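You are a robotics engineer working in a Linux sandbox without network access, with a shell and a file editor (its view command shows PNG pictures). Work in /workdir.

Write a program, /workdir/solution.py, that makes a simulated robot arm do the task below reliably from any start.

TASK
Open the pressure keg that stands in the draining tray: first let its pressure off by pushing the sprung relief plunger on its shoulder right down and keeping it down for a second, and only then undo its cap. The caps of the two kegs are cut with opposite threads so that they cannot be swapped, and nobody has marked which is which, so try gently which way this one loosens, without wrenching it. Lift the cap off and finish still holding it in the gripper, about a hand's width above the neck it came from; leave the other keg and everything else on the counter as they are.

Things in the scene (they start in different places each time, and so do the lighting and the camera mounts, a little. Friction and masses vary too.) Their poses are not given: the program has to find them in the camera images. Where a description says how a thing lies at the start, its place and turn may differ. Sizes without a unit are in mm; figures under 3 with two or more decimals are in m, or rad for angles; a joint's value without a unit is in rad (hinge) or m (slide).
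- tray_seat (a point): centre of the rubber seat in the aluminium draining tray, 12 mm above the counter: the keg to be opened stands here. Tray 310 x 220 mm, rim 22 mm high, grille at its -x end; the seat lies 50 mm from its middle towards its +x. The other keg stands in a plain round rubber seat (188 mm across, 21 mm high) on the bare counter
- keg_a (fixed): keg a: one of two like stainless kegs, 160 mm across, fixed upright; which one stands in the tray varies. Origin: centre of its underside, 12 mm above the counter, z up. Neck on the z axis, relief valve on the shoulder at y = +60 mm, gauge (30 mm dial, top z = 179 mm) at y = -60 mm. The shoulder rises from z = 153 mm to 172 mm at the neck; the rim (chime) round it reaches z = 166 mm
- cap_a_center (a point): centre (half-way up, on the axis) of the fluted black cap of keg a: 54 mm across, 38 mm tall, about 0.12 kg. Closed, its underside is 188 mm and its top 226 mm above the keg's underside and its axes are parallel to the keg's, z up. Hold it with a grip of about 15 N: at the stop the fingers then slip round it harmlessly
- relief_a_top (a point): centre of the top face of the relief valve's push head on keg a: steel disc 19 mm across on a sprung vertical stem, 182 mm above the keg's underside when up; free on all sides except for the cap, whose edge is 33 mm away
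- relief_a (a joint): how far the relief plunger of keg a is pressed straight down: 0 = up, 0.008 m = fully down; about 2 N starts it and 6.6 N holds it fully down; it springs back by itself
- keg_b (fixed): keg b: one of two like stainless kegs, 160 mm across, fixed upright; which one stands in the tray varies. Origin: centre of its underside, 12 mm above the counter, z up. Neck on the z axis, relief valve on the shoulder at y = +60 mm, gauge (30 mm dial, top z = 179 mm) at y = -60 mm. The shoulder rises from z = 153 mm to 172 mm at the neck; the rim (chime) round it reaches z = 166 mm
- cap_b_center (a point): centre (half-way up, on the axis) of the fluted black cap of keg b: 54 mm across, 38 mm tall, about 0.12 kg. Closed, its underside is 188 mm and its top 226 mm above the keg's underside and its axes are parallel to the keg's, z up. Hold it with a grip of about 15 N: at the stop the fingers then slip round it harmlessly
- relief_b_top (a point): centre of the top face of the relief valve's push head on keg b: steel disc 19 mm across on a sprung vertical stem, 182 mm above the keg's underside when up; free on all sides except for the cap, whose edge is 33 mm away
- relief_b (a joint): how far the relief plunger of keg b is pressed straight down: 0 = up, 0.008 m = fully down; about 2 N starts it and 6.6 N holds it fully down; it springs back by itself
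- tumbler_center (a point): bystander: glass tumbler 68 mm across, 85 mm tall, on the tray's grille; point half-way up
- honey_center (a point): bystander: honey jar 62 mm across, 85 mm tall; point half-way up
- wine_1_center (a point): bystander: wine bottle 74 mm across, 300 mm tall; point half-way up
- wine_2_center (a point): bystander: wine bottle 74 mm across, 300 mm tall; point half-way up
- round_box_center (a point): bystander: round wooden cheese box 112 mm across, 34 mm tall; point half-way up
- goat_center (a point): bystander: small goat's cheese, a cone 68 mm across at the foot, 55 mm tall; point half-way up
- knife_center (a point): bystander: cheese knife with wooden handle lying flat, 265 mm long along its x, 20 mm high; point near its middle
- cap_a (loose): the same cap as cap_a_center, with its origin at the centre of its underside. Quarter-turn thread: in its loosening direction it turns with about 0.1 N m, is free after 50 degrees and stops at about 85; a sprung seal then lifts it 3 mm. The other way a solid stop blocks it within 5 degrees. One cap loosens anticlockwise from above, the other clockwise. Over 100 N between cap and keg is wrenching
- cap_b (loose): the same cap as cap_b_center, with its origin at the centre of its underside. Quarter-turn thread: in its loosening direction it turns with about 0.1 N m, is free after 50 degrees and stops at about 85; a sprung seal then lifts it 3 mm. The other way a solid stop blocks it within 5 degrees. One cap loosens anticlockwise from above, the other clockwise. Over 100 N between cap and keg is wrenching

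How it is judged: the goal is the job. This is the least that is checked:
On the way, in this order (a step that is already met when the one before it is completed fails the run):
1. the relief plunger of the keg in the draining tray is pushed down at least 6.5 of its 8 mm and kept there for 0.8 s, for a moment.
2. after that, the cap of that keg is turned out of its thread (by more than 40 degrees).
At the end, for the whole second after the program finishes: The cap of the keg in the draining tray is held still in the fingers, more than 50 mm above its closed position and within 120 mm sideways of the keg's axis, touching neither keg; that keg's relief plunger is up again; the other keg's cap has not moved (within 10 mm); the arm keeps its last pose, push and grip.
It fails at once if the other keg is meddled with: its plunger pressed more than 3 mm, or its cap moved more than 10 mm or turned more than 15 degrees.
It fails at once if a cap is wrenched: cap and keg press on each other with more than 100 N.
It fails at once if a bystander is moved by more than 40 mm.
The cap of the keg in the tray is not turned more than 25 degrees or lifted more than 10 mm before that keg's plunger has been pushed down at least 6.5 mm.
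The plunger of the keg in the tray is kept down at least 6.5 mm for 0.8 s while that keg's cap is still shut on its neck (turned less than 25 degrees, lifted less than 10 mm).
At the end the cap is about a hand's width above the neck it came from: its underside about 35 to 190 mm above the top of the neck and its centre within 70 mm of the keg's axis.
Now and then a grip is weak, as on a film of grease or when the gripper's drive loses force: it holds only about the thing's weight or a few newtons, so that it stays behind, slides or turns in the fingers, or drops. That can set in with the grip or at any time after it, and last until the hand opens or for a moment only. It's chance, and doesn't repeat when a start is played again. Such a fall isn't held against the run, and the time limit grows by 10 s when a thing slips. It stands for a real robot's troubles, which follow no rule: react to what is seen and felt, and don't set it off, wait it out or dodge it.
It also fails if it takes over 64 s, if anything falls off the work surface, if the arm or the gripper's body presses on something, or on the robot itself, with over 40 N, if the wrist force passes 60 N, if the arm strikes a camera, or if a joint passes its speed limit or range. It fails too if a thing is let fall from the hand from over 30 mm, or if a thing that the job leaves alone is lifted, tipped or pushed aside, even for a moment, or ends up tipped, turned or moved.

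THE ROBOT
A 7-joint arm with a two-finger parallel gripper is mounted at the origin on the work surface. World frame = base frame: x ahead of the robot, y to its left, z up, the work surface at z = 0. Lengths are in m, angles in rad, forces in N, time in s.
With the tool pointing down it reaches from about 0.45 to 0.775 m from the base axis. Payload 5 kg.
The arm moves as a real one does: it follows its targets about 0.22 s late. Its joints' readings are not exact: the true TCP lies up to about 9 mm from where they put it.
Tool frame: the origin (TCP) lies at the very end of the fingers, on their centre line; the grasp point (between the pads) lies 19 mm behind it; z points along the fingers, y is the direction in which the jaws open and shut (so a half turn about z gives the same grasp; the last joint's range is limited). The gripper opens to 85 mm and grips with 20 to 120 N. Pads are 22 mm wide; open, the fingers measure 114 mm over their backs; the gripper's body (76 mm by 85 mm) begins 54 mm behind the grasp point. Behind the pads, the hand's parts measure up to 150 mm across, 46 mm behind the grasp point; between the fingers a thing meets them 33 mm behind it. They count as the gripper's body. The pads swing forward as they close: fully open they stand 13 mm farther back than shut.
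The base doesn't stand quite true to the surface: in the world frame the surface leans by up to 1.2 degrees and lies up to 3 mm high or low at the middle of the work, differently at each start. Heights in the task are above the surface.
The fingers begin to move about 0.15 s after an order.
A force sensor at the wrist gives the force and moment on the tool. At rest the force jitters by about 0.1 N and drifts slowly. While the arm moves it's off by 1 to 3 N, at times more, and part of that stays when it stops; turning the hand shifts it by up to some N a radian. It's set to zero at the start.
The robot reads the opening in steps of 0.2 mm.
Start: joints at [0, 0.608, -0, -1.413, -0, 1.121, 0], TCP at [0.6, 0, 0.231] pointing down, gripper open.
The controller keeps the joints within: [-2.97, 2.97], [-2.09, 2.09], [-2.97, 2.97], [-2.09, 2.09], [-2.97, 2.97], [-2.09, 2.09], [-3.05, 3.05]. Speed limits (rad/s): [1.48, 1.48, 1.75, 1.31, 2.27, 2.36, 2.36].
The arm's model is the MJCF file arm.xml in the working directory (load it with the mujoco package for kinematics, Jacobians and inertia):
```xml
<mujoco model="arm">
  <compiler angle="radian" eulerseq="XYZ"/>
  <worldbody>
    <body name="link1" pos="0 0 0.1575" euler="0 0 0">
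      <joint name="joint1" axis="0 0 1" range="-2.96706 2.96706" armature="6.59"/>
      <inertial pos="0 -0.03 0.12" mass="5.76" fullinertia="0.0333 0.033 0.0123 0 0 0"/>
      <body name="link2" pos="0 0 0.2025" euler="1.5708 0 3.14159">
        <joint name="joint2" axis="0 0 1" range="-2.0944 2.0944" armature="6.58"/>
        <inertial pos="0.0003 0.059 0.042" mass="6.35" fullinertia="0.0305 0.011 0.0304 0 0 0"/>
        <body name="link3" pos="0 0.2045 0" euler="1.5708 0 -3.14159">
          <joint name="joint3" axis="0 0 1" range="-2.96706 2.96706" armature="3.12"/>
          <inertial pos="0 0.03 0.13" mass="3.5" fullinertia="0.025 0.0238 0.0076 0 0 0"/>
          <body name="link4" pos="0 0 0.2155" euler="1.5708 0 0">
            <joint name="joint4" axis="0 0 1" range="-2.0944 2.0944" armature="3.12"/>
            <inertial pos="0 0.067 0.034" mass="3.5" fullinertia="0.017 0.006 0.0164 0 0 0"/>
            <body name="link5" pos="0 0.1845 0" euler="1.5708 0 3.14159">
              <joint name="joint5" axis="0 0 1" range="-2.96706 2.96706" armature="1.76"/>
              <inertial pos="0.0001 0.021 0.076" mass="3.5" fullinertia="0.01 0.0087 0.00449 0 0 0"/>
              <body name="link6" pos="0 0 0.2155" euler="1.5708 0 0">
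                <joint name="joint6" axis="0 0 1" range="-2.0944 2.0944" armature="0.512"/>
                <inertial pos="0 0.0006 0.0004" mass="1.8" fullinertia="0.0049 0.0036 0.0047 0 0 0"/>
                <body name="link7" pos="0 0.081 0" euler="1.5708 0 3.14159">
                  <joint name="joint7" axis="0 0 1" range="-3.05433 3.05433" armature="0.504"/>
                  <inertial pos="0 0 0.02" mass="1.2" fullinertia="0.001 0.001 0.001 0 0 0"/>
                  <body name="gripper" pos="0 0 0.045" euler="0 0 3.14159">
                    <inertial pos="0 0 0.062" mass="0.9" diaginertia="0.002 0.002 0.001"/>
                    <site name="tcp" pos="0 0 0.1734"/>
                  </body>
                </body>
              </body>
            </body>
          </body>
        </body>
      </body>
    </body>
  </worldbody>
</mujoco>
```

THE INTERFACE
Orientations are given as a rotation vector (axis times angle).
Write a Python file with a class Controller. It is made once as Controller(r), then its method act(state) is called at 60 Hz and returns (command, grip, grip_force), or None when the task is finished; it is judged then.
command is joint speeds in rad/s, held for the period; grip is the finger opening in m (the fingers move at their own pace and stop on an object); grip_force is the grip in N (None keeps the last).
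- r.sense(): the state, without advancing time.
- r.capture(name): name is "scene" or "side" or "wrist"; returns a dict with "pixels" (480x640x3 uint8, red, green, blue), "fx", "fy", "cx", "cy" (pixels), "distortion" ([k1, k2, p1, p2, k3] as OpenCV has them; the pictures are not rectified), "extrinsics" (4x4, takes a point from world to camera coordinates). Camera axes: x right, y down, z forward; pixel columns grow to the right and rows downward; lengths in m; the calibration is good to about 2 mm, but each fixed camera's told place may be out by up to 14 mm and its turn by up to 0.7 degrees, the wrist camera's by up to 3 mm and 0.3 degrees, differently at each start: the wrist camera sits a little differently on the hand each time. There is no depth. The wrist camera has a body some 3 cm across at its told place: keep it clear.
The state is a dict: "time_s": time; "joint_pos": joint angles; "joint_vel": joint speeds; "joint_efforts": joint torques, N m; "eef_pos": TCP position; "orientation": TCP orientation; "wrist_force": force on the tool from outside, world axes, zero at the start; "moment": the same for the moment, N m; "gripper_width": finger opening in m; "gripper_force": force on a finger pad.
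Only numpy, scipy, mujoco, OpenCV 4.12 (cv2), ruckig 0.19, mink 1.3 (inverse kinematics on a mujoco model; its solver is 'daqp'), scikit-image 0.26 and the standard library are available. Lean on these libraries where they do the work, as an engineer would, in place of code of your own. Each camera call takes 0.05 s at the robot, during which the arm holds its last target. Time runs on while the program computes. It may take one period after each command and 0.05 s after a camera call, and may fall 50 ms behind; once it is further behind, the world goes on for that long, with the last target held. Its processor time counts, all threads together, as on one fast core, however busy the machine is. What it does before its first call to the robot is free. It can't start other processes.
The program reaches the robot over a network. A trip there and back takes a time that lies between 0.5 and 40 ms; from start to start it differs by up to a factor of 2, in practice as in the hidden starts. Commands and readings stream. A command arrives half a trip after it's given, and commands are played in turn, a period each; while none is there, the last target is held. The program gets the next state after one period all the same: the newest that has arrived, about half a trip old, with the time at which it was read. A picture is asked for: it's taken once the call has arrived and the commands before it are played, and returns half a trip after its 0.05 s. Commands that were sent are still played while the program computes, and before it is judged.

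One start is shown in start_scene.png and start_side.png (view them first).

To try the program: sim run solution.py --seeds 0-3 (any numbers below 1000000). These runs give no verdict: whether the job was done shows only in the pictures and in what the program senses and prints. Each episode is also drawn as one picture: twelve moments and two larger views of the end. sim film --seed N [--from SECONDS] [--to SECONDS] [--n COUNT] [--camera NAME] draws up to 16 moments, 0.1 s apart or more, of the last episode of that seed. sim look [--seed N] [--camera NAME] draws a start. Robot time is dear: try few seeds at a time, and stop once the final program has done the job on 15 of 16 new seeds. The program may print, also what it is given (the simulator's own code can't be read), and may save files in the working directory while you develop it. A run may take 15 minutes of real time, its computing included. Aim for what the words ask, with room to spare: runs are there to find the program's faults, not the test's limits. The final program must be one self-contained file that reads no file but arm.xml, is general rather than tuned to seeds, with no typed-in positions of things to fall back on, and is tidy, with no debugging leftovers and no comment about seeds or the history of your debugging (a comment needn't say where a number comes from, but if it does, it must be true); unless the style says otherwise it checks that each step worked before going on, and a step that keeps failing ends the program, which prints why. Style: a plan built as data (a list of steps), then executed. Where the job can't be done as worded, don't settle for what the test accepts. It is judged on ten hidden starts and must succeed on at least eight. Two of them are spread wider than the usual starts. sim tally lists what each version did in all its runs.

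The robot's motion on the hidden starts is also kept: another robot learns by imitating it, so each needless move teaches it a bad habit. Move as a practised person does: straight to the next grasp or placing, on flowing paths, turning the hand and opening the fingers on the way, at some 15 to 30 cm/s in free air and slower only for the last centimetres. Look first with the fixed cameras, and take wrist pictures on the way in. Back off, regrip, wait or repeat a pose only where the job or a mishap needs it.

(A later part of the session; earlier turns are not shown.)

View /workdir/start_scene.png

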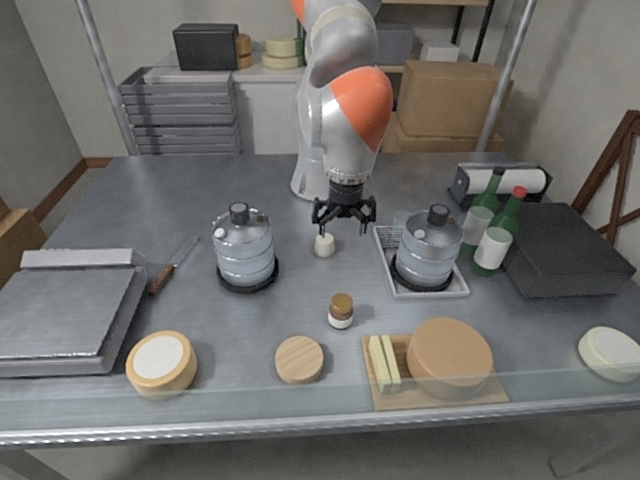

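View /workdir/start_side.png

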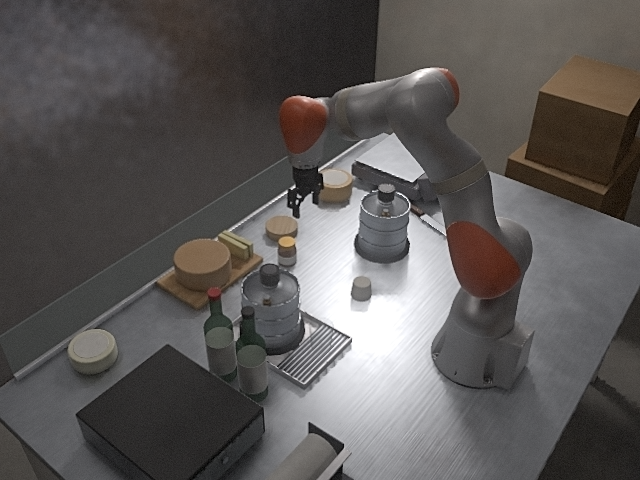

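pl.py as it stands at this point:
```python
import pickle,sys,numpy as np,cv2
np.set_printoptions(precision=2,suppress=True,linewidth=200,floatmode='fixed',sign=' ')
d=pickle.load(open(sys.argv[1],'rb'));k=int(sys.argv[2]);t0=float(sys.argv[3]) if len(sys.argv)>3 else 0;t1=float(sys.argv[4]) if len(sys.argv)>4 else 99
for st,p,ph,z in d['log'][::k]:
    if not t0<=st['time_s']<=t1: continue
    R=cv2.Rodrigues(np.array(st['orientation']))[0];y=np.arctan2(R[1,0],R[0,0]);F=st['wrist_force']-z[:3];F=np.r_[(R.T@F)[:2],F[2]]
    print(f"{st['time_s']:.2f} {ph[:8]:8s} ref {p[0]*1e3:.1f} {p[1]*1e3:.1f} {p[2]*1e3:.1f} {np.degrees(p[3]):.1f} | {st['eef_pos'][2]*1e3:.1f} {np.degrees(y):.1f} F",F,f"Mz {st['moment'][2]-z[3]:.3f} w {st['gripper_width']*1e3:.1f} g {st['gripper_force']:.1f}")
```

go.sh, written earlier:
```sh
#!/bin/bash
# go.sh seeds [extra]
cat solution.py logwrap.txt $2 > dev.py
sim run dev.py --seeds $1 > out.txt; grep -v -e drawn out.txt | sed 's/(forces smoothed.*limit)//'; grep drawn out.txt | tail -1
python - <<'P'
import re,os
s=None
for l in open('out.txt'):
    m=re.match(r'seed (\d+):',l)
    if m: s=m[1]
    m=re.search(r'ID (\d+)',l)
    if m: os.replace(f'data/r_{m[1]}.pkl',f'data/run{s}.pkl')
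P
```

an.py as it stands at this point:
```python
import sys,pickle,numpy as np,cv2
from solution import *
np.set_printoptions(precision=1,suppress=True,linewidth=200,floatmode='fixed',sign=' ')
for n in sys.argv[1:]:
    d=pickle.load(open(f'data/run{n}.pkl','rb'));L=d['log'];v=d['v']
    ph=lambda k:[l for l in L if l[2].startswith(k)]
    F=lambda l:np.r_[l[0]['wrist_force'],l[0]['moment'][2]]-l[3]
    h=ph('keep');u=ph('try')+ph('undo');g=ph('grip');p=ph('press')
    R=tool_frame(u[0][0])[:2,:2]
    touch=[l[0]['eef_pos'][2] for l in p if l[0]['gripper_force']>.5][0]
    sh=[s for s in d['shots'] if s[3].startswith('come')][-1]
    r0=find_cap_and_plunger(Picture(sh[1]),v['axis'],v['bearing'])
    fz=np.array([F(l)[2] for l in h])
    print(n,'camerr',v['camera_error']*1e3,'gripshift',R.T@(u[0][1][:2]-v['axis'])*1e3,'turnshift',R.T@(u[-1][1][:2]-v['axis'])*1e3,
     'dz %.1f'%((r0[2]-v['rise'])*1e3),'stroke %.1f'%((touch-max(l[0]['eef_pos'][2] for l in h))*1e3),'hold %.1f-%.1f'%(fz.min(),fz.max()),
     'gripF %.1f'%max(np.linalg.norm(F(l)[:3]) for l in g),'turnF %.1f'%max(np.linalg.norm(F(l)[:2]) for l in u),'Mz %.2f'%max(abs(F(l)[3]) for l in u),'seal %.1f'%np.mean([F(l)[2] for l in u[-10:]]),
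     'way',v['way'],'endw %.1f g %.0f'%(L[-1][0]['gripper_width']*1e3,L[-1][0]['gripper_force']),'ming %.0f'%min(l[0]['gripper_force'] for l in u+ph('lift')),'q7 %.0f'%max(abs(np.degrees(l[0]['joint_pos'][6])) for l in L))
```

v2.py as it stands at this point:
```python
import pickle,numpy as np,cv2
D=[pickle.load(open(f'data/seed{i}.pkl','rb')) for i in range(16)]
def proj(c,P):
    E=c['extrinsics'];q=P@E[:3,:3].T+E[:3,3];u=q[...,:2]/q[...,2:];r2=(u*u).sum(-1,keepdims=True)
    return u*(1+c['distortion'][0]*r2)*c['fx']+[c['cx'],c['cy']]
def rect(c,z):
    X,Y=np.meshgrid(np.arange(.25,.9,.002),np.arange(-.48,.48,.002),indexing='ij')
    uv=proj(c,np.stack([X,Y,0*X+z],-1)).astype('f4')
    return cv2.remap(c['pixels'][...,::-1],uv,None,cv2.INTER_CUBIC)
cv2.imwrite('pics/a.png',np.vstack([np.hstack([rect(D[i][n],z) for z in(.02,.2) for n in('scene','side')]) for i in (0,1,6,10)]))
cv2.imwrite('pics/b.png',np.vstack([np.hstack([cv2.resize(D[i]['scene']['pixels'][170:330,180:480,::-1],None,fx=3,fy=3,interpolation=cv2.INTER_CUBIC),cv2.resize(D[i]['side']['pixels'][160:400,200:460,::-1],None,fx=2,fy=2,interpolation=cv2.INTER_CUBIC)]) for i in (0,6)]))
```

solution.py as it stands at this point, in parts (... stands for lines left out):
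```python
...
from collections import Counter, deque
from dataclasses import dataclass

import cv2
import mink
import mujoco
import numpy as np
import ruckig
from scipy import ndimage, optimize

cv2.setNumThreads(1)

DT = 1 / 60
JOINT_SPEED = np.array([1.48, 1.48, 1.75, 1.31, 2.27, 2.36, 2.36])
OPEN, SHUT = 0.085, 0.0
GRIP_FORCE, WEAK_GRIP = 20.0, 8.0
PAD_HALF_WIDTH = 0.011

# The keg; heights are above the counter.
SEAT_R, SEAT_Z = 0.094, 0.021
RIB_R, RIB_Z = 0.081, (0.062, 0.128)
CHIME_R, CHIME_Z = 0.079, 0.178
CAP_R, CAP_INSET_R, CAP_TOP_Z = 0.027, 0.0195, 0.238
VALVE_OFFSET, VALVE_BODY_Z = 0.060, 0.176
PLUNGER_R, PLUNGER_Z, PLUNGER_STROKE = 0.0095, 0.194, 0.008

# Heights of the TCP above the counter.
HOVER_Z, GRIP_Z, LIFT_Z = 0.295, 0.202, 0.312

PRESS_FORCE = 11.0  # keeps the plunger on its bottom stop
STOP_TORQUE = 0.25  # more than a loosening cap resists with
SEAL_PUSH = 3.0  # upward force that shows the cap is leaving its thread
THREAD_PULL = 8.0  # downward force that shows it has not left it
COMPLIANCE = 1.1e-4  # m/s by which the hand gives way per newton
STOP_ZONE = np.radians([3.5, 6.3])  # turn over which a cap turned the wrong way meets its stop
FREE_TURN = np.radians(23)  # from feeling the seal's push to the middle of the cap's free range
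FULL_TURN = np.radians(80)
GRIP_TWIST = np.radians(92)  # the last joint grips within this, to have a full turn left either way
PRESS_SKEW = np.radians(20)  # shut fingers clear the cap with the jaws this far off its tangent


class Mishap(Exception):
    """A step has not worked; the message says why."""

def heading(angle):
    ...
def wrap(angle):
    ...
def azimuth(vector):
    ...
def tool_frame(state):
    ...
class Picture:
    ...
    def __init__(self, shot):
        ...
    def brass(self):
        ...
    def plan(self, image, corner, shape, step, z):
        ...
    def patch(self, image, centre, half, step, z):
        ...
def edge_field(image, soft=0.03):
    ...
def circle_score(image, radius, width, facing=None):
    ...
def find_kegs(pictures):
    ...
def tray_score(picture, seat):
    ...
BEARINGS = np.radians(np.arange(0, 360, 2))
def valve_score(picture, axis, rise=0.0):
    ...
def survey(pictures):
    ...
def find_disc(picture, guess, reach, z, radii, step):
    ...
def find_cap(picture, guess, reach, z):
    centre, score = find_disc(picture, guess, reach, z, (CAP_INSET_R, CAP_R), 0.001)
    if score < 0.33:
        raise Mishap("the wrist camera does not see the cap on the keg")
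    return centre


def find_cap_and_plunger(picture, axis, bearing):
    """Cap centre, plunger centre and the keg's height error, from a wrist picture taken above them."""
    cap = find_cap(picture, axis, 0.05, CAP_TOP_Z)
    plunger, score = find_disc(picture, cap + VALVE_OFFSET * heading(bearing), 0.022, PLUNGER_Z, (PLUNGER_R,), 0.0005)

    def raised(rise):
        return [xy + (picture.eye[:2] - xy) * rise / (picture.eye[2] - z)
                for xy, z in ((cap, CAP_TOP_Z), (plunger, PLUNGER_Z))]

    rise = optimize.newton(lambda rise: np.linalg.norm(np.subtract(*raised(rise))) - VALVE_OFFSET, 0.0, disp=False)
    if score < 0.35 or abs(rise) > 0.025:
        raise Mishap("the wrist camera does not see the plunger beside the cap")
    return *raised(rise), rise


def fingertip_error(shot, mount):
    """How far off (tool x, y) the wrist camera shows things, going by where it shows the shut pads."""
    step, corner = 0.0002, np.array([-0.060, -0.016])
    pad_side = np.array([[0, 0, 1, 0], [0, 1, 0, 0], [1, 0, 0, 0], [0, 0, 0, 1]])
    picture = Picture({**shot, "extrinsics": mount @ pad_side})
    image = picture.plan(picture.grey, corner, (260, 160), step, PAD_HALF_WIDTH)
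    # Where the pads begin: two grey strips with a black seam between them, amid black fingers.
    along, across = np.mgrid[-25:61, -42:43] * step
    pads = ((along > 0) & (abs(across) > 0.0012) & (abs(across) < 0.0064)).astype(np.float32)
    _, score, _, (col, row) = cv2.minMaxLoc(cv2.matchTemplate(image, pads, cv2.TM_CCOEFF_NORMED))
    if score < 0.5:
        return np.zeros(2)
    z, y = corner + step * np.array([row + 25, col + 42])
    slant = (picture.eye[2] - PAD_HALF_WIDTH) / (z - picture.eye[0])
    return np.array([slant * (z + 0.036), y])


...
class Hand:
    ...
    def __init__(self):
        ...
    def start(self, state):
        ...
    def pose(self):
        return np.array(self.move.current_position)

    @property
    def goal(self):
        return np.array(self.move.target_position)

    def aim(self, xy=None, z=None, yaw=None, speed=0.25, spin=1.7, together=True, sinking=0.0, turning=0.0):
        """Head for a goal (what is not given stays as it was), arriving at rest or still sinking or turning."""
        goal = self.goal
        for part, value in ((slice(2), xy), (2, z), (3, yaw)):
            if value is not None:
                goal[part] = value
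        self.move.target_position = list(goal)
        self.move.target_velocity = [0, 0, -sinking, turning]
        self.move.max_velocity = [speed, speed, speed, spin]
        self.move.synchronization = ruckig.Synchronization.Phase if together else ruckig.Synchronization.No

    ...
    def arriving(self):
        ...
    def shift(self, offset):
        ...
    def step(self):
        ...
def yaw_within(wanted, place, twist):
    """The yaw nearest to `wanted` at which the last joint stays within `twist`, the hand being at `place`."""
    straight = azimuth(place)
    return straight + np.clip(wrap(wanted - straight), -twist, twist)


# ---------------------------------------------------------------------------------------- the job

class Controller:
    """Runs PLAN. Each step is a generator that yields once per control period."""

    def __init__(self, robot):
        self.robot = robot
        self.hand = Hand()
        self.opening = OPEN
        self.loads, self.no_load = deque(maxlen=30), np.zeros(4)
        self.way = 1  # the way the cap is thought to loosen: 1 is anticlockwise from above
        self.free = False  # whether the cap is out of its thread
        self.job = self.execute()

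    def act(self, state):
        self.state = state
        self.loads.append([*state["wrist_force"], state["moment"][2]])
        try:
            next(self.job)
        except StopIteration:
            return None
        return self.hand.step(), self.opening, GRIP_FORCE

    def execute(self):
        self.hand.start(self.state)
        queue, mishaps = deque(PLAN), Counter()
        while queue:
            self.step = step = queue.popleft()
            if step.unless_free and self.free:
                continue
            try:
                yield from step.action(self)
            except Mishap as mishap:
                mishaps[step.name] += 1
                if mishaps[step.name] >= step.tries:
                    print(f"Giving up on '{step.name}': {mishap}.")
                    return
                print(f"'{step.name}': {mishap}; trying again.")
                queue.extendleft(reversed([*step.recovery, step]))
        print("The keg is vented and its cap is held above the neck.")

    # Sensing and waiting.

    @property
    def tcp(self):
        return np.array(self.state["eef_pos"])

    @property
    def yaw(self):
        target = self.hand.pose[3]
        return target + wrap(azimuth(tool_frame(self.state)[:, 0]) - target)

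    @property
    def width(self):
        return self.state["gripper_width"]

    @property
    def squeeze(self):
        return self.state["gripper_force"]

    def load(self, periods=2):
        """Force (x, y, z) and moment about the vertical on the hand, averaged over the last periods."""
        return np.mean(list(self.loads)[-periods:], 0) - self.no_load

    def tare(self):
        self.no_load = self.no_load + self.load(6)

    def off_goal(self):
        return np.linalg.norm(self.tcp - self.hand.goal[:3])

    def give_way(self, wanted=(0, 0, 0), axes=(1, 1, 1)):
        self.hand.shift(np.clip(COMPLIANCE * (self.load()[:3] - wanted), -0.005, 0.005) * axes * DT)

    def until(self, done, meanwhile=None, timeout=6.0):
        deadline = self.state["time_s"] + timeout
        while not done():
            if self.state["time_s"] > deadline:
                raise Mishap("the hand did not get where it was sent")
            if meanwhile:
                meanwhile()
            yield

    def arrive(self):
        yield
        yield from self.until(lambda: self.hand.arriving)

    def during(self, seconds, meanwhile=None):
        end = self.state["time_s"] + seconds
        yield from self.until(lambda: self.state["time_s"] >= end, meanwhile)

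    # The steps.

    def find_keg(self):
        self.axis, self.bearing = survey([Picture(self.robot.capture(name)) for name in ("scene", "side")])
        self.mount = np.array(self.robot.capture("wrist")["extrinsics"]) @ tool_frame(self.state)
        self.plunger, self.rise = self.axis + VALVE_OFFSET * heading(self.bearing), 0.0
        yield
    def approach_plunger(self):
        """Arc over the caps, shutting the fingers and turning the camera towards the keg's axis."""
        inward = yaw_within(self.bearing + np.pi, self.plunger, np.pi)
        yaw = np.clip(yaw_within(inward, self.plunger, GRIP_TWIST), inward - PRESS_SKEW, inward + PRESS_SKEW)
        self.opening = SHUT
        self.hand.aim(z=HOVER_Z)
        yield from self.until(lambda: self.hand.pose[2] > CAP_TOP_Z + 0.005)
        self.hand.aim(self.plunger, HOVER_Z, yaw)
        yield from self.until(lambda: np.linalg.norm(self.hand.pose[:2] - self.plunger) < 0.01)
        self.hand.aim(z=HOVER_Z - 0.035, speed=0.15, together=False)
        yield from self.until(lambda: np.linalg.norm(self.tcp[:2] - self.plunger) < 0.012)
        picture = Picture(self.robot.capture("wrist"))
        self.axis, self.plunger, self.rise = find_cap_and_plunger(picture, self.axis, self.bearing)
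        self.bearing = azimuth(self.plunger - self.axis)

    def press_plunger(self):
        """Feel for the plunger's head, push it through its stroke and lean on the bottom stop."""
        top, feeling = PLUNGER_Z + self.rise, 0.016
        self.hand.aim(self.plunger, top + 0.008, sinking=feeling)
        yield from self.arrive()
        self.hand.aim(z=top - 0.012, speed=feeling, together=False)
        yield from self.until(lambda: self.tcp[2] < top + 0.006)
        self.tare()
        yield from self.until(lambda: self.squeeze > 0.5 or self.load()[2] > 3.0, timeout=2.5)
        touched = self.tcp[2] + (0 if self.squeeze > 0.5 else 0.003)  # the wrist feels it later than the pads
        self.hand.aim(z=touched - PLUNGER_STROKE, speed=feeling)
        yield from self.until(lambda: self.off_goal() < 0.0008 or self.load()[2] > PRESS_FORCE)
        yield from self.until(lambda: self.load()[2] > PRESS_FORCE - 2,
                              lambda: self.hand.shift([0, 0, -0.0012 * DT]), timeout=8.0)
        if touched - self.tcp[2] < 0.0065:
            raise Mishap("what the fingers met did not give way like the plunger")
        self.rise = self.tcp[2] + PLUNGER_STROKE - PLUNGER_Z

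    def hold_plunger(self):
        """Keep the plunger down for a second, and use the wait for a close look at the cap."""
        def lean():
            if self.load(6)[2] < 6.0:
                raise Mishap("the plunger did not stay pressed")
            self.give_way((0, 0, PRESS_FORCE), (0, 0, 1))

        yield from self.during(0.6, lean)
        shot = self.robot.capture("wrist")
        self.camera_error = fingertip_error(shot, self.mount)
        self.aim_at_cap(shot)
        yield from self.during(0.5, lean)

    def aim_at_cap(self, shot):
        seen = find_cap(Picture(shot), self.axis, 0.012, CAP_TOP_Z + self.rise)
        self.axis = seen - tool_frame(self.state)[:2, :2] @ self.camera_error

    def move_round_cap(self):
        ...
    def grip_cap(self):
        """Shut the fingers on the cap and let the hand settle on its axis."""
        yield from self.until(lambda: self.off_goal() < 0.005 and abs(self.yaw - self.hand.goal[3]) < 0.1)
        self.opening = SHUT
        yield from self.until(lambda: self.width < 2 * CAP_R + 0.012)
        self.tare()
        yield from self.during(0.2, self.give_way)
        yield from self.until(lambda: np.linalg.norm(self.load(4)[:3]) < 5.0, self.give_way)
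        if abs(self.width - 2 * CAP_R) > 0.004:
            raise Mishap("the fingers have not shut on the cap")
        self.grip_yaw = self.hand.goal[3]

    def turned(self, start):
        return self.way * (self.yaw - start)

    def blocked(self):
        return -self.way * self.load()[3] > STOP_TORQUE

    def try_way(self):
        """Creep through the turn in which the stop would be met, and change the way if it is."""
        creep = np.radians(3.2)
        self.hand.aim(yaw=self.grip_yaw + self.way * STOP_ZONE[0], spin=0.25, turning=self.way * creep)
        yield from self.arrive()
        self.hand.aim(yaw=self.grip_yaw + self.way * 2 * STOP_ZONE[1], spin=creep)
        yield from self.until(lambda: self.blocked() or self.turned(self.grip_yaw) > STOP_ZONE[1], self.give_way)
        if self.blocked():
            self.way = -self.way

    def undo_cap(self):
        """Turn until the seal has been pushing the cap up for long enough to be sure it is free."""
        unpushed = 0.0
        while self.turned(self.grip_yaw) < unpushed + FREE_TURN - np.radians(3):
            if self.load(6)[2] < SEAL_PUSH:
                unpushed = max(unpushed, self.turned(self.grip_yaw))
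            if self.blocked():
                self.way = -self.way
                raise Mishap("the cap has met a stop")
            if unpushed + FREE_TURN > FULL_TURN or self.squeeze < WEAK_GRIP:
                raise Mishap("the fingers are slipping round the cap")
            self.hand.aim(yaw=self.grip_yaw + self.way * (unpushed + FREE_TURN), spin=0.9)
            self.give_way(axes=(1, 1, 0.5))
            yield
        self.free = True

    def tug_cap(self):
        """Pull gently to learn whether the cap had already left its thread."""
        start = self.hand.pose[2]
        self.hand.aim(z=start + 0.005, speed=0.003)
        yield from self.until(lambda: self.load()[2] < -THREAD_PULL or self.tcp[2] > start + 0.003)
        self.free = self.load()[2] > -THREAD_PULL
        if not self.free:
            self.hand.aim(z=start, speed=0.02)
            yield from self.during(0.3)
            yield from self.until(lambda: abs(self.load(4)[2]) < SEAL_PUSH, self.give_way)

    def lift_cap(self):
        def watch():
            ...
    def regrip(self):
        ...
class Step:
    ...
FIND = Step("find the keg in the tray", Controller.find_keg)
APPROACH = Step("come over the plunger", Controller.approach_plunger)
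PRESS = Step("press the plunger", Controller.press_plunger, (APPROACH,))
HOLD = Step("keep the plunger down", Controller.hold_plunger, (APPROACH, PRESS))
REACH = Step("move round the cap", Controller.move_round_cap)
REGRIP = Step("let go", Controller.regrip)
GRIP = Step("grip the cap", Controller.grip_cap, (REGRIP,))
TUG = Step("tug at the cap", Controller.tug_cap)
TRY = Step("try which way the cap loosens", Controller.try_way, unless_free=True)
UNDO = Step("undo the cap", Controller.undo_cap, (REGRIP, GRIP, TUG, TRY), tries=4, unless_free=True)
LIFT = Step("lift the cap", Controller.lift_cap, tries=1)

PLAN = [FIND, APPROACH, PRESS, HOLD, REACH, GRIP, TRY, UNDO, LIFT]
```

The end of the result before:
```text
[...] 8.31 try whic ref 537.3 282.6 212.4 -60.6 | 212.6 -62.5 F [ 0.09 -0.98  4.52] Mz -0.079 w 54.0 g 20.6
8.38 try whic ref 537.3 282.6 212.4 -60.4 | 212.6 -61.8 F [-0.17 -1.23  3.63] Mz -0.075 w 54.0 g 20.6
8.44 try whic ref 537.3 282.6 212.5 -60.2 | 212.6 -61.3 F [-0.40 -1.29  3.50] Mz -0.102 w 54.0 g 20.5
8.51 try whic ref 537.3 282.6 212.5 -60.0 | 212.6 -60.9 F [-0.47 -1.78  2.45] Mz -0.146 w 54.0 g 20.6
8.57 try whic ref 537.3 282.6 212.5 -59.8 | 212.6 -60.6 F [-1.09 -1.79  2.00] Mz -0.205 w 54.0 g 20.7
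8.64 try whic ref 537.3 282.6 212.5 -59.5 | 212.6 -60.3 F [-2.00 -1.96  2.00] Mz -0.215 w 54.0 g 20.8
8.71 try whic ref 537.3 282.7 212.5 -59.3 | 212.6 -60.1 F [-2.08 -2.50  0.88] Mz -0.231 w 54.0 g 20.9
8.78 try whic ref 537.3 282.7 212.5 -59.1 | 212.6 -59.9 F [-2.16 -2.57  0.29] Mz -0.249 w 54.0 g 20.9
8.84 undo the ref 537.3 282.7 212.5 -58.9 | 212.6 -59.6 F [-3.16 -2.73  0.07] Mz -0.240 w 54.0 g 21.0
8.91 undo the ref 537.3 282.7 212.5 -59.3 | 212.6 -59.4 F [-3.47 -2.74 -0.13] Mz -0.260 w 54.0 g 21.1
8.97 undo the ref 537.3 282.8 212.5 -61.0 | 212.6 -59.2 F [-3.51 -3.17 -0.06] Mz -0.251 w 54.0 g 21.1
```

```bash
cd /workdir; cat > t5.py <<'E'
import sys,pickle,numpy as np,cv2
from solution import *
for n in range(12):
    d=pickle.load(open(f'data/run{n}.pkl','rb'));L=d['log'];v=d['v']
    sh=[s for s in d['shots'] if s[3].startswith('come')][0];p=Picture(sh[1])
    cap,pl,r0=find_cap_and_plunger(p,v['axis'],v['bearing'])
    c=find_cap(p,v['axis'],.05,CAP_TOP_Z)
    a=np.linspace(0,6.28,120);im=p.patch(p.grey,c,80,.0005,CAP_TOP_Z);R=np.arange(16,32,.05)
    P=np.array([np.mean(ndimage.map_coordinates(im,80+r/.5*heading(a).T,order=1)) for r in R]);G=ndimage.gaussian_filter1d(P,8,order=1)
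    ri=R[R<24][G[R<24].argmin()];ro=R[G.argmax()];H=p.eye[2]-CAP_TOP_Z
    g=[l for l in L if l[2].startswith('grip')][-1];y0=g[1][3]
    u=[l for l in L if l[2][:3] in('und','let')] 
    if n in(4,11): u=[l for l in u if l[0]['time_s']>g[0]['time_s']]
    if n==8:y0=np.radians(-62.7)
    ang=np.array([np.degrees(wrap(azimuth(tool_frame(l[0])[:,0])-y0))*v['way'] for l in u]);fz=np.array([l[0]['wrist_force'][2]-l[3][2] for l in u]);f=np.convolve(fz,np.ones(6)/6)[:len(fz)]
    on=ang[(ang>15)&(f>3)][0]
    print(n,'true %.1f'%(v['rise']*1e3),'err dist %.1f inset %.1f outer %.1f'%tuple(1e3*(x-v['rise']) for x in(r0,H*(1-19.4/ri),H*(1-27/ro))),'camx %.1f'%(v['camera_error'][0]*1e3),'onset %.0f'%on,'pre %.1f'%f[(ang>12)&(ang<33)].max(),'g',np.round([u[0][0]['gripper_force'],u[-1][0]['gripper_force']],1))
E
python t5.py
```

```text
0 true 10.6 err dist 3.5 inset -1.8 outer -2.8 camx -3.3 onset 44 pre 1.2 g [20.3 21.4]
1 true 6.1 err dist -2.8 inset -3.0 outer -0.7 camx -2.5 onset 42 pre 1.3 g [20.3 21.8]
2 true 6.9 err dist -0.2 inset -4.3 outer -4.3 camx -3.1 onset 39 pre 1.9 g [20.3 21.5]
3 true 0.7 err dist 2.8 inset -2.2 outer -2.5 camx -1.6 onset 39 pre 1.7 g [20.4 20.7]
4 true 7.5 err dist -4.6 inset -6.5 outer -4.3 camx 1.0 onset 48 pre 2.6 g [26.  26.1]
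5 true 1.2 err dist -0.2 inset -4.3 outer -4.2 camx 2.0 onset 43 pre 1.3 g [21.1 21.4]
6 true 9.1 err dist 0.5 inset -1.7 outer -1.0 camx -2.3 onset 15 pre 3.5 g [20.8 21.3]
7 true 7.1 err dist 3.4 inset -3.6 outer -3.1 camx -1.4 onset 42 pre 0.6 g [21.7 21.7]
8 true 5.0 err dist -2.9 inset -1.5 outer -2.4 camx -2.5 onset 58 pre 1.6 g [21.  0.]
9 true 4.4 err dist -2.2 inset -1.4 outer -0.5 camx -1.4 onset 46 pre 0.1 g [20.9 21.4]
10 true 10.3 err dist -1.2 inset -6.3 outer -3.6 camx -2.1 onset 45 pre 2.0 g [21.  21.8]
11 true -0.1 err dist -7.9 inset -2.5 outer -5.2 camx -2.7 onset 46 pre 1.6 g [25.8 25.7]
```

```bash
cd /workdir; cat > ed.py <<'E'
s=open('solution.py').read()
def rep(a,b):
    global s
    assert s.count(a)==1,a
    s=s.replace(a,b)
def body(start,nxt,new):
    global s
    i=s.index(start);j=s.index(nxt,i+10)
    s=s[:i]+new+s[j:]
def save(): open('solution.py','w').write(s)
E
python - <<'E'
import ed
from ed import rep,body
rep('CAP_R, CAP_INSET_R, CAP_TOP_Z = 0.027, 0.0195, 0.238','''CAP_R, CAP_TOP_Z = 0.027, 0.238
CAP_RING = (0.019, 0.0266)  # inner and mean outer radius of the black ring on the cap's top''')
rep('(CAP_INSET_R, CAP_R), 0.001','CAP_RING, 0.001')
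body('def find_cap_and_plunger','def fingertip_error','''def cap_rise(picture, centre, z):
    """How far above z the cap's top is, going by the apparent size of its ring."""
    half, step = 80, 0.0005
    polar = cv2.warpPolar(picture.patch(picture.grey, centre, half, step, z), (half, 120), (half, half), half,
                          cv2.INTER_LINEAR)
    slope = ndimage.gaussian_filter1d(polar.mean(0), 1.0, order=1)
    scales = np.arange(0.88, 1.12, 0.002)
    inner, outer = (ndimage.map_coordinates(slope, [scales * radius / step]) for radius in CAP_RING)
    return (picture.eye[2] - z) * (1 - 1 / scales[np.argmax(outer - inner)])


def find_cap_and_plunger(picture, axis, bearing):
    """Cap centre, plunger centre and how much higher than nominal they are, from a wrist picture."""
    cap = find_cap(picture, axis, 0.05, CAP_TOP_Z)
    rise = cap_rise(picture, cap, CAP_TOP_Z)
    cap += (picture.eye[:2] - cap) * rise / (picture.eye[2] - CAP_TOP_Z)
    plunger, score = find_disc(picture, cap + VALVE_OFFSET * heading(bearing), 0.022, PLUNGER_Z + rise,
                               (PLUNGER_R,), 0.0005)
    if score < 0.35 or abs(np.linalg.norm(plunger - cap) - VALVE_OFFSET) > 0.005:
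        raise Mishap("the wrist camera does not see the plunger beside the cap")
    return cap, plunger, rise


''')
rep('ndimage, optimize','ndimage')
body('STOP_ZONE =','GRIP_TWIST','''PROBE_TURN = np.radians(6)  # a cap turned the wrong way meets its stop within this
SEAL_TURN = np.radians(42)  # the seal's push is first felt at about this turn, or later
FREE_TURN = np.radians(20)  # from feeling it until the cap is well out of its thread
FULL_TURN = np.radians(86)
''')
rep('GRIP_TWIST = np.radians(92)','GRIP_TWIST = np.radians(87)')
rep('''GRIP_FORCE, WEAK_GRIP = 20.0, 8.0
''','''GRIP_FORCE = 20.0
''')
rep('''COMPLIANCE =''','''SLIP_RIPPLE = 5.0  # change in the pads' force as they ride over the cap's flutes
COMPLIANCE =''')
rep(', together=True, sinking=0.0, turning=0.0):',', together=True, sinking=0.0):')
rep('arriving at rest or still sinking or turning','arriving at rest or still sinking')
rep('-sinking, turning]','-sinking, 0]')
rep('''        yield from self.until(lambda: np.linalg.norm(self.hand.pose[:2] - self.plunger) < 0.01)
        self.hand.aim(z=HOVER_Z - 0.035, speed=0.15, together=False)
        yield from self.until(lambda: np.linalg.norm(self.tcp[:2] - self.plunger) < 0.012)
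''','''        yield from self.until(lambda: np.linalg.norm(self.hand.pose - self.hand.goal) < 0.02)
        self.hand.aim(z=HOVER_Z - 0.035, together=False)
        yield from self.until(lambda: np.linalg.norm(self.tcp[:2] - self.plunger) < 0.012
                              and self.tcp[2] > HOVER_Z - 0.036)
''')
body('        self.hand.aim(self.plunger, top + 0.008','        yield from self.until(lambda: self.off_goal() < 0.0008','''        self.hand.aim(self.plunger, top + 0.010, sinking=feeling)
        yield from self.arrive()
        self.hand.aim(z=top - 0.011, speed=feeling, together=False)
        self.tare()
        yield from self.until(lambda: self.squeeze > 0.5 or self.load()[2] > PRESS_FORCE, timeout=2.0)
        self.tare(before=2)
        touched = self.tcp[2]
        self.hand.aim(z=touched - PLUNGER_STROKE, speed=feeling)
''')
rep("-0.0012 * DT]), timeout=8.0)","-0.0012 * DT]), timeout=2.0)")
body('    def tare','    def off_goal','''    def tare(self, before=0):
        """Take the readings of a tenth of a second, ending `before` periods ago, as no load."""
        self.no_load = np.mean(list(self.loads)[::-1][before:before + 6], 0)

''')
body('    def turned','    def tug_cap','''    def try_way(self):
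        """Creep through the turn in which the stop would be met, and change the way if it is."""
        self.hand.aim(yaw=self.grip_yaw + self.way * 2 * PROBE_TURN, spin=np.radians(4))
        yield from self.until(lambda: self.blocked() or self.turned() > PROBE_TURN, self.follow_cap)
        if self.blocked():
            self.way = -self.way

    def undo_cap(self):
        """Turn until the seal has been pushing the cap up for long enough to be sure it is free."""
        unpushed, self.least_turn = self.least_turn, 0.0
        while self.turned() < unpushed + FREE_TURN - np.radians(3):
            if self.load(6)[2] < SEAL_PUSH:
                unpushed = max(unpushed, self.turned())
            if self.blocked():
                self.way = -self.way
                raise Mishap("the cap has met a stop")
            if unpushed + FREE_TURN > FULL_TURN:
                raise Mishap("the seal has not pushed the cap up")
            self.hand.aim(yaw=self.grip_yaw + self.way * (unpushed + FREE_TURN), spin=0.9)
            self.follow_cap()
            yield
        self.free = True

''')
rep('''    # The steps.
''','''    def turned(self):
        return self.way * (self.yaw - self.grip_yaw)

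    def blocked(self):
        return -self.way * self.load()[3] > STOP_TORQUE

    def follow_cap(self):
        """While turning, stay on the cap's axis and watch the grip."""
        if abs(self.squeeze - self.grip_squeeze) > SLIP_RIPPLE:
            raise Mishap("the fingers are slipping on the cap")
        self.give_way(axes=(1, 1, 0.5))

    # The steps.
''')
rep("self.grip_yaw = self.hand.goal[3]","self.grip_yaw, self.grip_squeeze = self.hand.goal[3], self.squeeze")
rep('''SEAL_PUSH, self.give_way)
''','''SEAL_PUSH, self.give_way)
            self.grip_squeeze = self.squeeze
''')
rep('''        self.job =''','''        self.least_turn = SEAL_TURN  # turn before which the seal's push cannot be the real one
        self.job =''')
rep('TRY = Step("try which way the cap loosens", Controller.try_way, unless_free=True)','TRY = Step("try which way the cap loosens", Controller.try_way, (REGRIP, GRIP), unless_free=True)')
ed.save()
E
sed -i "s/err dist/err new/" t5.py; python t5.py | cut -c1-40
cat > drop.txt <<'E'
_D=Controller
class Controller(_D):
    dropped=None
    def fault(s,out):
        n=int(s.shots[0][1]['pixels'].sum()); h={0:.02,1:.045,2:.075,3:.105}[n%4]
        if s.dropped is None and s.step.name.startswith('lift') and s.tcp[2]>GRIP_Z+s.rise+h-.015*(h<.1):
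            s.dropped=s.state['time_s']; print('DROP',h)
        if s.dropped and s.state['time_s']<s.dropped+.3: return out[0],2*CAP_R+.003,out[2]
        return out
    def act(s,st):
        if getattr(s,'wait',None) is None:
            o=_C.act(s,st); s.log.append((st,s.hand.pose,s.step.name,s.no_load))
            if o is not None: return s.fault(o)
            s.wait=100; s.hand.aim(z=.33)
        s.state=st; s.wait-=1
        if s.wait>0: return s.fault((s.hand.step(),OPEN if s.dropped and st['time_s']>s.dropped+.6 else SHUT,20))
        return super().act(st)
E
./go.sh 0-3,5,7,9,10 drop.txt || true
```

```text
0 true 10.6 err new 0.6 inset -1.8 outer
1 true 6.1 err new 1.6 inset -3.0 outer 
2 true 6.9 err new -1.1 inset -4.3 outer
3 true 0.7 err new 0.9 inset -2.2 outer 
4 true 7.5 err new -1.8 inset -6.5 outer
5 true 1.2 err new -0.8 inset -4.3 outer
6 true 9.1 err new 1.8 inset -2.2 outer 
7 true 7.1 err new -0.2 inset -3.6 outer
8 true 5.0 err new 1.5 inset -1.5 outer 
9 true 4.4 err new 2.1 inset -1.4 outer 
10 true 10.3 err new -1.2 inset -6.3 out
11 true -0.1 err new -1.1 inset -2.5 out
seed 0: ran (15.12 s, 0.05 s of it while the program computed)
  peaks : {'wrist_N': 13.53, 'joint_speed': 0.72}
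  printed:
    DROP 0.105
    The keg is vented and its cap is held above the neck.
    ID 91567599  lift@13.7
seed 1: ran (15.44 s, 0.05 s of it while the program computed)
  peaks : {'wrist_N': 13.13, 'joint_speed': 0.51}
  printed:
    DROP 0.045
    Giving up on 'lift the cap': the cap has slipped out of the fingers.
    ID 90822065  lift@14.0
seed 2: ran (14.99 s, 0.05 s of it while the program computed)
  peaks : {'wrist_N': 14.2, 'joint_speed': 0.69}
  printed:
    DROP 0.045
    Giving up on 'lift the cap': the cap has slipped out of the fingers.
    ID 96283249  lift@13.5
seed 3: ran (14.99 s, 0.05 s of it while the program computed)
  peaks : {'wrist_N': 13.93, 'joint_speed': 0.66}
  printed:
    DROP 0.045
    Giving up on 'lift the cap': the cap has slipped out of the fingers.
    ID 102089317  lift@13.5
seed 5: ran (14.84 s, 0.05 s of it while the program computed)
  peaks : {'wrist_N': 14.26, 'joint_speed': 0.5}
  printed:
    DROP 0.045
    Giving up on 'lift the cap': the cap has slipped out of the fingers.
    ID 93597729  lift@13.4
seed 7: ran (18.97 s, 0.05 s of it while the program computed)
  peaks : {'wrist_N': 13.14, 'joint_speed': 0.71}
  printed:
    'try which way the cap loosens': the fingers are slipping on the cap; trying again.
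    'undo the cap': the seal has not pushed the cap up; trying again.
    DROP 0.02
    Giving up on 'lift the cap': the cap has slipped out of the fingers.
    ID 99431088  lift@17.5
seed 9: ran (15.32 s, 0.06 s of it while the program computed)
  peaks : {'wrist_N': 13.07, 'joint_speed': 0.67}
  printed:
    DROP 0.045
    Giving up on 'lift the cap': the cap has slipped out of the fingers.
    ID 100302421  lift@13.9
seed 10: ran (16.06 s, 0.05 s of it while the program computed)
  peaks : {'wrist_N': 13.72, 'joint_speed': 0.58}
  printed:
    DROP 0.105
    The keg is vented and its cap is held above the neck.
    ID 93005923  lift@14.6
8 run
seed 10 drawn, picture: /workdir/pics/film_44_10.png
```

```bash
cd /workdir; cat > ends.py <<'E'
import sys,pickle,numpy as np,cv2
rows=[]
for n in sys.argv[1:]:
    d=pickle.load(open(f'data/run{n}.pkl','rb'));s=d['shots'][-3:]
    a=cv2.resize(s[0][1]['pixels'][...,::-1],(480,360));b=s[1][1]['pixels'][90:450,90:570,::-1]
    cv2.putText(a,n,(5,25),0,1,(0,255,255),2);rows.append(np.hstack([a,b]))
if len(rows)%2: rows.append(rows[0]*0)
cv2.imwrite('pics/a.png',np.vstack([np.hstack(rows[i:i+2]) for i in range(0,len(rows),2)]))
E
python ends.py 0 1 2 3 5 7 9 10; python pl.py data/run7.pkl 10 7.3 16.5| cut -c1-125
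```

View /workdir/pics/a.png

```text
7.30 grip the ref 581.8 -160.8 209.1 -96.0 | 209.1 -96.0 F [-0.20 -0.19  0.01] Mz 0.002 w 56.1 g 0.0
7.47 try whic ref 581.8 -160.8 209.2 -95.9 | 209.3 -96.0 F [-1.42 -0.08  3.76] Mz -0.004 w 54.0 g 20.5
7.63 let go   ref 581.8 -160.8 209.2 -95.4 | 209.3 -95.9 F [-0.35 -1.12 -0.05] Mz -0.015 w 54.5 g 5.8
7.80 let go   ref 581.8 -160.8 209.3 -96.0 | 209.2 -95.7 F [-0.26 -0.16  0.14] Mz -0.005 w 62.7 g 0.0
7.97 grip the ref 581.8 -160.8 209.3 -96.3 | 209.3 -95.9 F [-0.25 -0.10  0.33] Mz -0.008 w 84.4 g 0.0
8.13 grip the ref 581.8 -160.8 209.2 -100.9 | 209.3 -96.5 F [-0.47  0.21  0.23] Mz 0.001 w 84.9 g 0.0
8.30 grip the ref 581.8 -160.8 209.1 -102.4 | 209.2 -99.5 F [ 0.02 -0.09 -0.35] Mz -0.006 w 84.9 g 0.0
8.47 grip the ref 581.8 -160.8 209.1 -102.4 | 209.1 -101.7 F [-0.09 -0.16  0.08] Mz 0.000 w 65.7 g 0.0
8.63 grip the ref 581.8 -160.8 209.2 -102.4 | 209.3 -102.3 F [ 0.26  1.24  5.04] Mz 0.049 w 53.8 g 22.5
8.80 try whic ref 581.7 -160.8 209.2 -102.1 | 209.2 -102.4 F [ 0.16  1.22  1.77] Mz -0.019 w 53.6 g 21.0
8.97 try whic ref 581.7 -160.8 209.2 -101.4 | 209.2 -102.1 F [-0.04  0.65  0.64] Mz -0.083 w 53.6 g 21.0
9.13 try whic ref 581.7 -160.8 209.2 -100.7 | 209.3 -101.6 F [ 0.08  0.06  0.13] Mz -0.097 w 53.6 g 21.5
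9.30 try whic ref 581.7 -160.8 209.2 -100.1 | 209.3 -100.9 F [-0.01 -0.07  0.07] Mz -0.094 w 53.6 g 21.7
9.47 try whic ref 581.7 -160.8 209.2 -99.4 | 209.3 -100.3 F [ 0.21 -0.29 -0.34] Mz -0.106 w 53.6 g 21.7
9.63 try whic ref 581.7 -160.8 209.2 -98.7 | 209.3 -99.6 F [-0.34 -0.45  0.23] Mz -0.087 w 53.6 g 21.8
9.80 try whic ref 581.7 -160.8 209.2 -98.1 | 209.3 -99.0 F [-0.13 -0.54 -0.13] Mz -0.091 w 53.6 g 21.8
9.97 try whic ref 581.8 -160.8 209.2 -97.4 | 209.3 -98.3 F [ 0.05 -0.96  0.18] Mz -0.089 w 53.6 g 21.9
10.13 try whic ref 581.8 -160.8 209.2 -96.7 | 209.3 -97.6 F [-0.61 -0.86 -0.21] Mz -0.085 w 53.6 g 21.9
10.30 try whic ref 581.8 -160.8 209.2 -96.1 | 209.3 -97.0 F [-0.64 -0.71  0.12] Mz -0.092 w 53.6 g 22.0
10.47 undo the ref 581.8 -160.8 209.2 -95.3 | 209.3 -96.3 F [-0.26 -0.93  0.05] Mz -0.107 w 53.6 g 22.0
10.63 undo the ref 581.8 -160.8 209.2 -90.1 | 209.3 -95.4 F [-0.33 -0.30  0.77] Mz -0.101 w 53.6 g 22.1
10.80 undo the ref 581.8 -160.8 209.2 -81.5 | 209.3 -91.4 F [-0.58 -0.61  0.02] Mz -0.100 w 53.6 g 22.2
10.97 undo the ref 581.8 -160.7 209.2 -72.9 | 209.3 -84.1 F [-1.04 -2.58 -0.60] Mz -0.094 w 53.6 g 22.3
11.13 undo the ref 581.9 -160.7 209.2 -64.3 | 209.3 -75.8 F [-0.79 -1.55 -0.24] Mz -0.075 w 53.6 g 22.2
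11.30 undo the ref 581.9 -160.7 209.3 -55.7 | 209.3 -67.3 F [ 0.29 -0.96  0.72] Mz -0.054 w 53.6 g 21.6
11.47 undo the ref 581.9 -160.7 209.3 -47.1 | 209.3 -58.7 F [ 0.62 -0.15  1.74] Mz -0.019 w 53.6 g 21.3
11.63 undo the ref 581.9 -160.7 209.3 -38.5 | 209.2 -50.1 F [-0.40  0.13 -0.36] Mz 0.005 w 53.6 g 23.2
11.80 undo the ref 581.9 -160.7 209.3 -29.9 | 209.2 -41.5 F [ 0.51  0.82 -1.69] Mz 0.004 w 53.6 g 23.1
11.97 let go   ref 581.9 -160.7 209.2 -21.7 | 209.2 -32.9 F [ 0.67 -1.03 -0.86] Mz -0.001 w 53.6 g 23.1
12.13 let go   ref 581.9 -160.7 209.2 -19.8 | 209.3 -24.9 F [-0.09 -0.62  0.68] Mz 0.005 w 64.2 g 0.0
12.30 grip the ref 581.9 -160.7 209.2 -27.4 | 209.2 -21.5 F [ 0.35 -0.17  0.32] Mz 0.008 w 84.7 g 0.0
12.47 grip the ref 581.9 -160.7 209.2 -42.7 | 209.2 -26.2 F [-0.33  0.43  0.21] Mz 0.014 w 84.9 g 0.0
12.63 grip the ref 581.9 -160.7 209.2 -59.0 | 209.2 -38.3 F [-0.08 -1.39 -0.75] Mz 0.002 w 84.9 g 0.0
12.80 grip the ref 581.8 -160.8 209.2 -75.2 | 209.2 -53.5 F [ 0.60  0.04  0.67] Mz -0.000 w 84.9 g 0.0
12.97 grip the ref 581.8 -160.8 209.2 -91.1 | 209.2 -69.6 F [-1.05 -0.43  0.64] Mz 0.006 w 84.9 g 0.0
13.13 grip the ref 581.8 -160.8 209.1 -101.0 | 209.2 -85.2 F [ 0.52  0.86  0.60] Mz -0.008 w 84.9 g 0.0
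13.30 grip the ref 581.8 -160.8 209.1 -102.4 | 209.2 -96.5 F [ 0.34 -0.95 -0.45] Mz -0.011 w 84.9 g 0.0
13.47 grip the ref 581.8 -160.8 209.1 -102.4 | 209.1 -101.0 F [ 0.48 -0.42 -0.11] Mz -0.004 w 84.9 g 0.0
13.63 grip the ref 581.8 -160.8 209.1 -102.4 | 209.1 -102.1 F [-0.01  0.16  0.26] Mz -0.002 w 63.5 g 0.0
13.80 grip the ref 581.8 -160.8 209.2 -102.4 | 209.2 -102.4 F [-0.19  1.63  3.96] Mz 0.025 w 54.0 g 24.5
13.97 tug at t ref 581.8 -160.8 209.6 -102.4 | 209.3 -102.4 F [-0.04  1.63  3.69] Mz 0.031 w 54.0 g 24.5
14.13 tug at t ref 581.8 -160.8 210.1 -102.4 | 209.5 -102.4 F [-0.14  0.16 -1.00] Mz 0.011 w 54.0 g 24.2
14.30 tug at t ref 581.8 -160.8 210.6 -102.4 | 209.9 -102.4 F [-0.02  0.24 -1.05] Mz 0.006 w 54.0 g 24.2
14.47 tug at t ref 581.8 -160.8 211.1 -102.4 | 210.4 -102.4 F [-0.03  0.14 -1.09] Mz -0.001 w 54.0 g 24.2
14.63 tug at t ref 581.8 -160.8 211.6 -102.4 | 210.9 -102.4 F [-0.07  0.21 -1.15] Mz 0.001 w 54.0 g 24.2
14.80 tug at t ref 581.8 -160.8 212.1 -102.4 | 211.4 -102.4 F [-0.21  0.16 -0.92] Mz 0.007 w 54.0 g 24.2
14.97 tug at t ref 581.8 -160.8 212.6 -102.4 | 211.9 -102.5 F [ 0.05  0.09 -0.88] Mz -0.006 w 54.0 g 24.2
15.13 lift the ref 581.8 -160.8 213.7 -102.4 | 212.4 -102.5 F [-0.11  0.11 -0.90] Mz -0.001 w 54.0 g 24.2
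15.30 lift the ref 581.8 -160.8 223.3 -102.4 | 213.8 -102.4 F [-0.04 -0.31 -1.11] Mz 0.009 w 54.0 g 24.2
15.47 lift the ref 581.8 -160.8 235.2 -102.4 | 220.7 -102.4 F [-0.92  0.11 -1.51] Mz -0.004 w 54.0 g 24.2
15.63 lift the ref 581.8 -160.8 257.9 -102.4 | 231.8 -102.5 F [ 0.57  0.52 -0.73] Mz -0.003 w 57.0 g 0.0
15.80 lift the ref 581.8 -160.8 290.9 -102.4 | 251.4 -102.5 F [ 0.37 -1.42 -1.15] Mz 0.011 w 55.7 g 0.0
```

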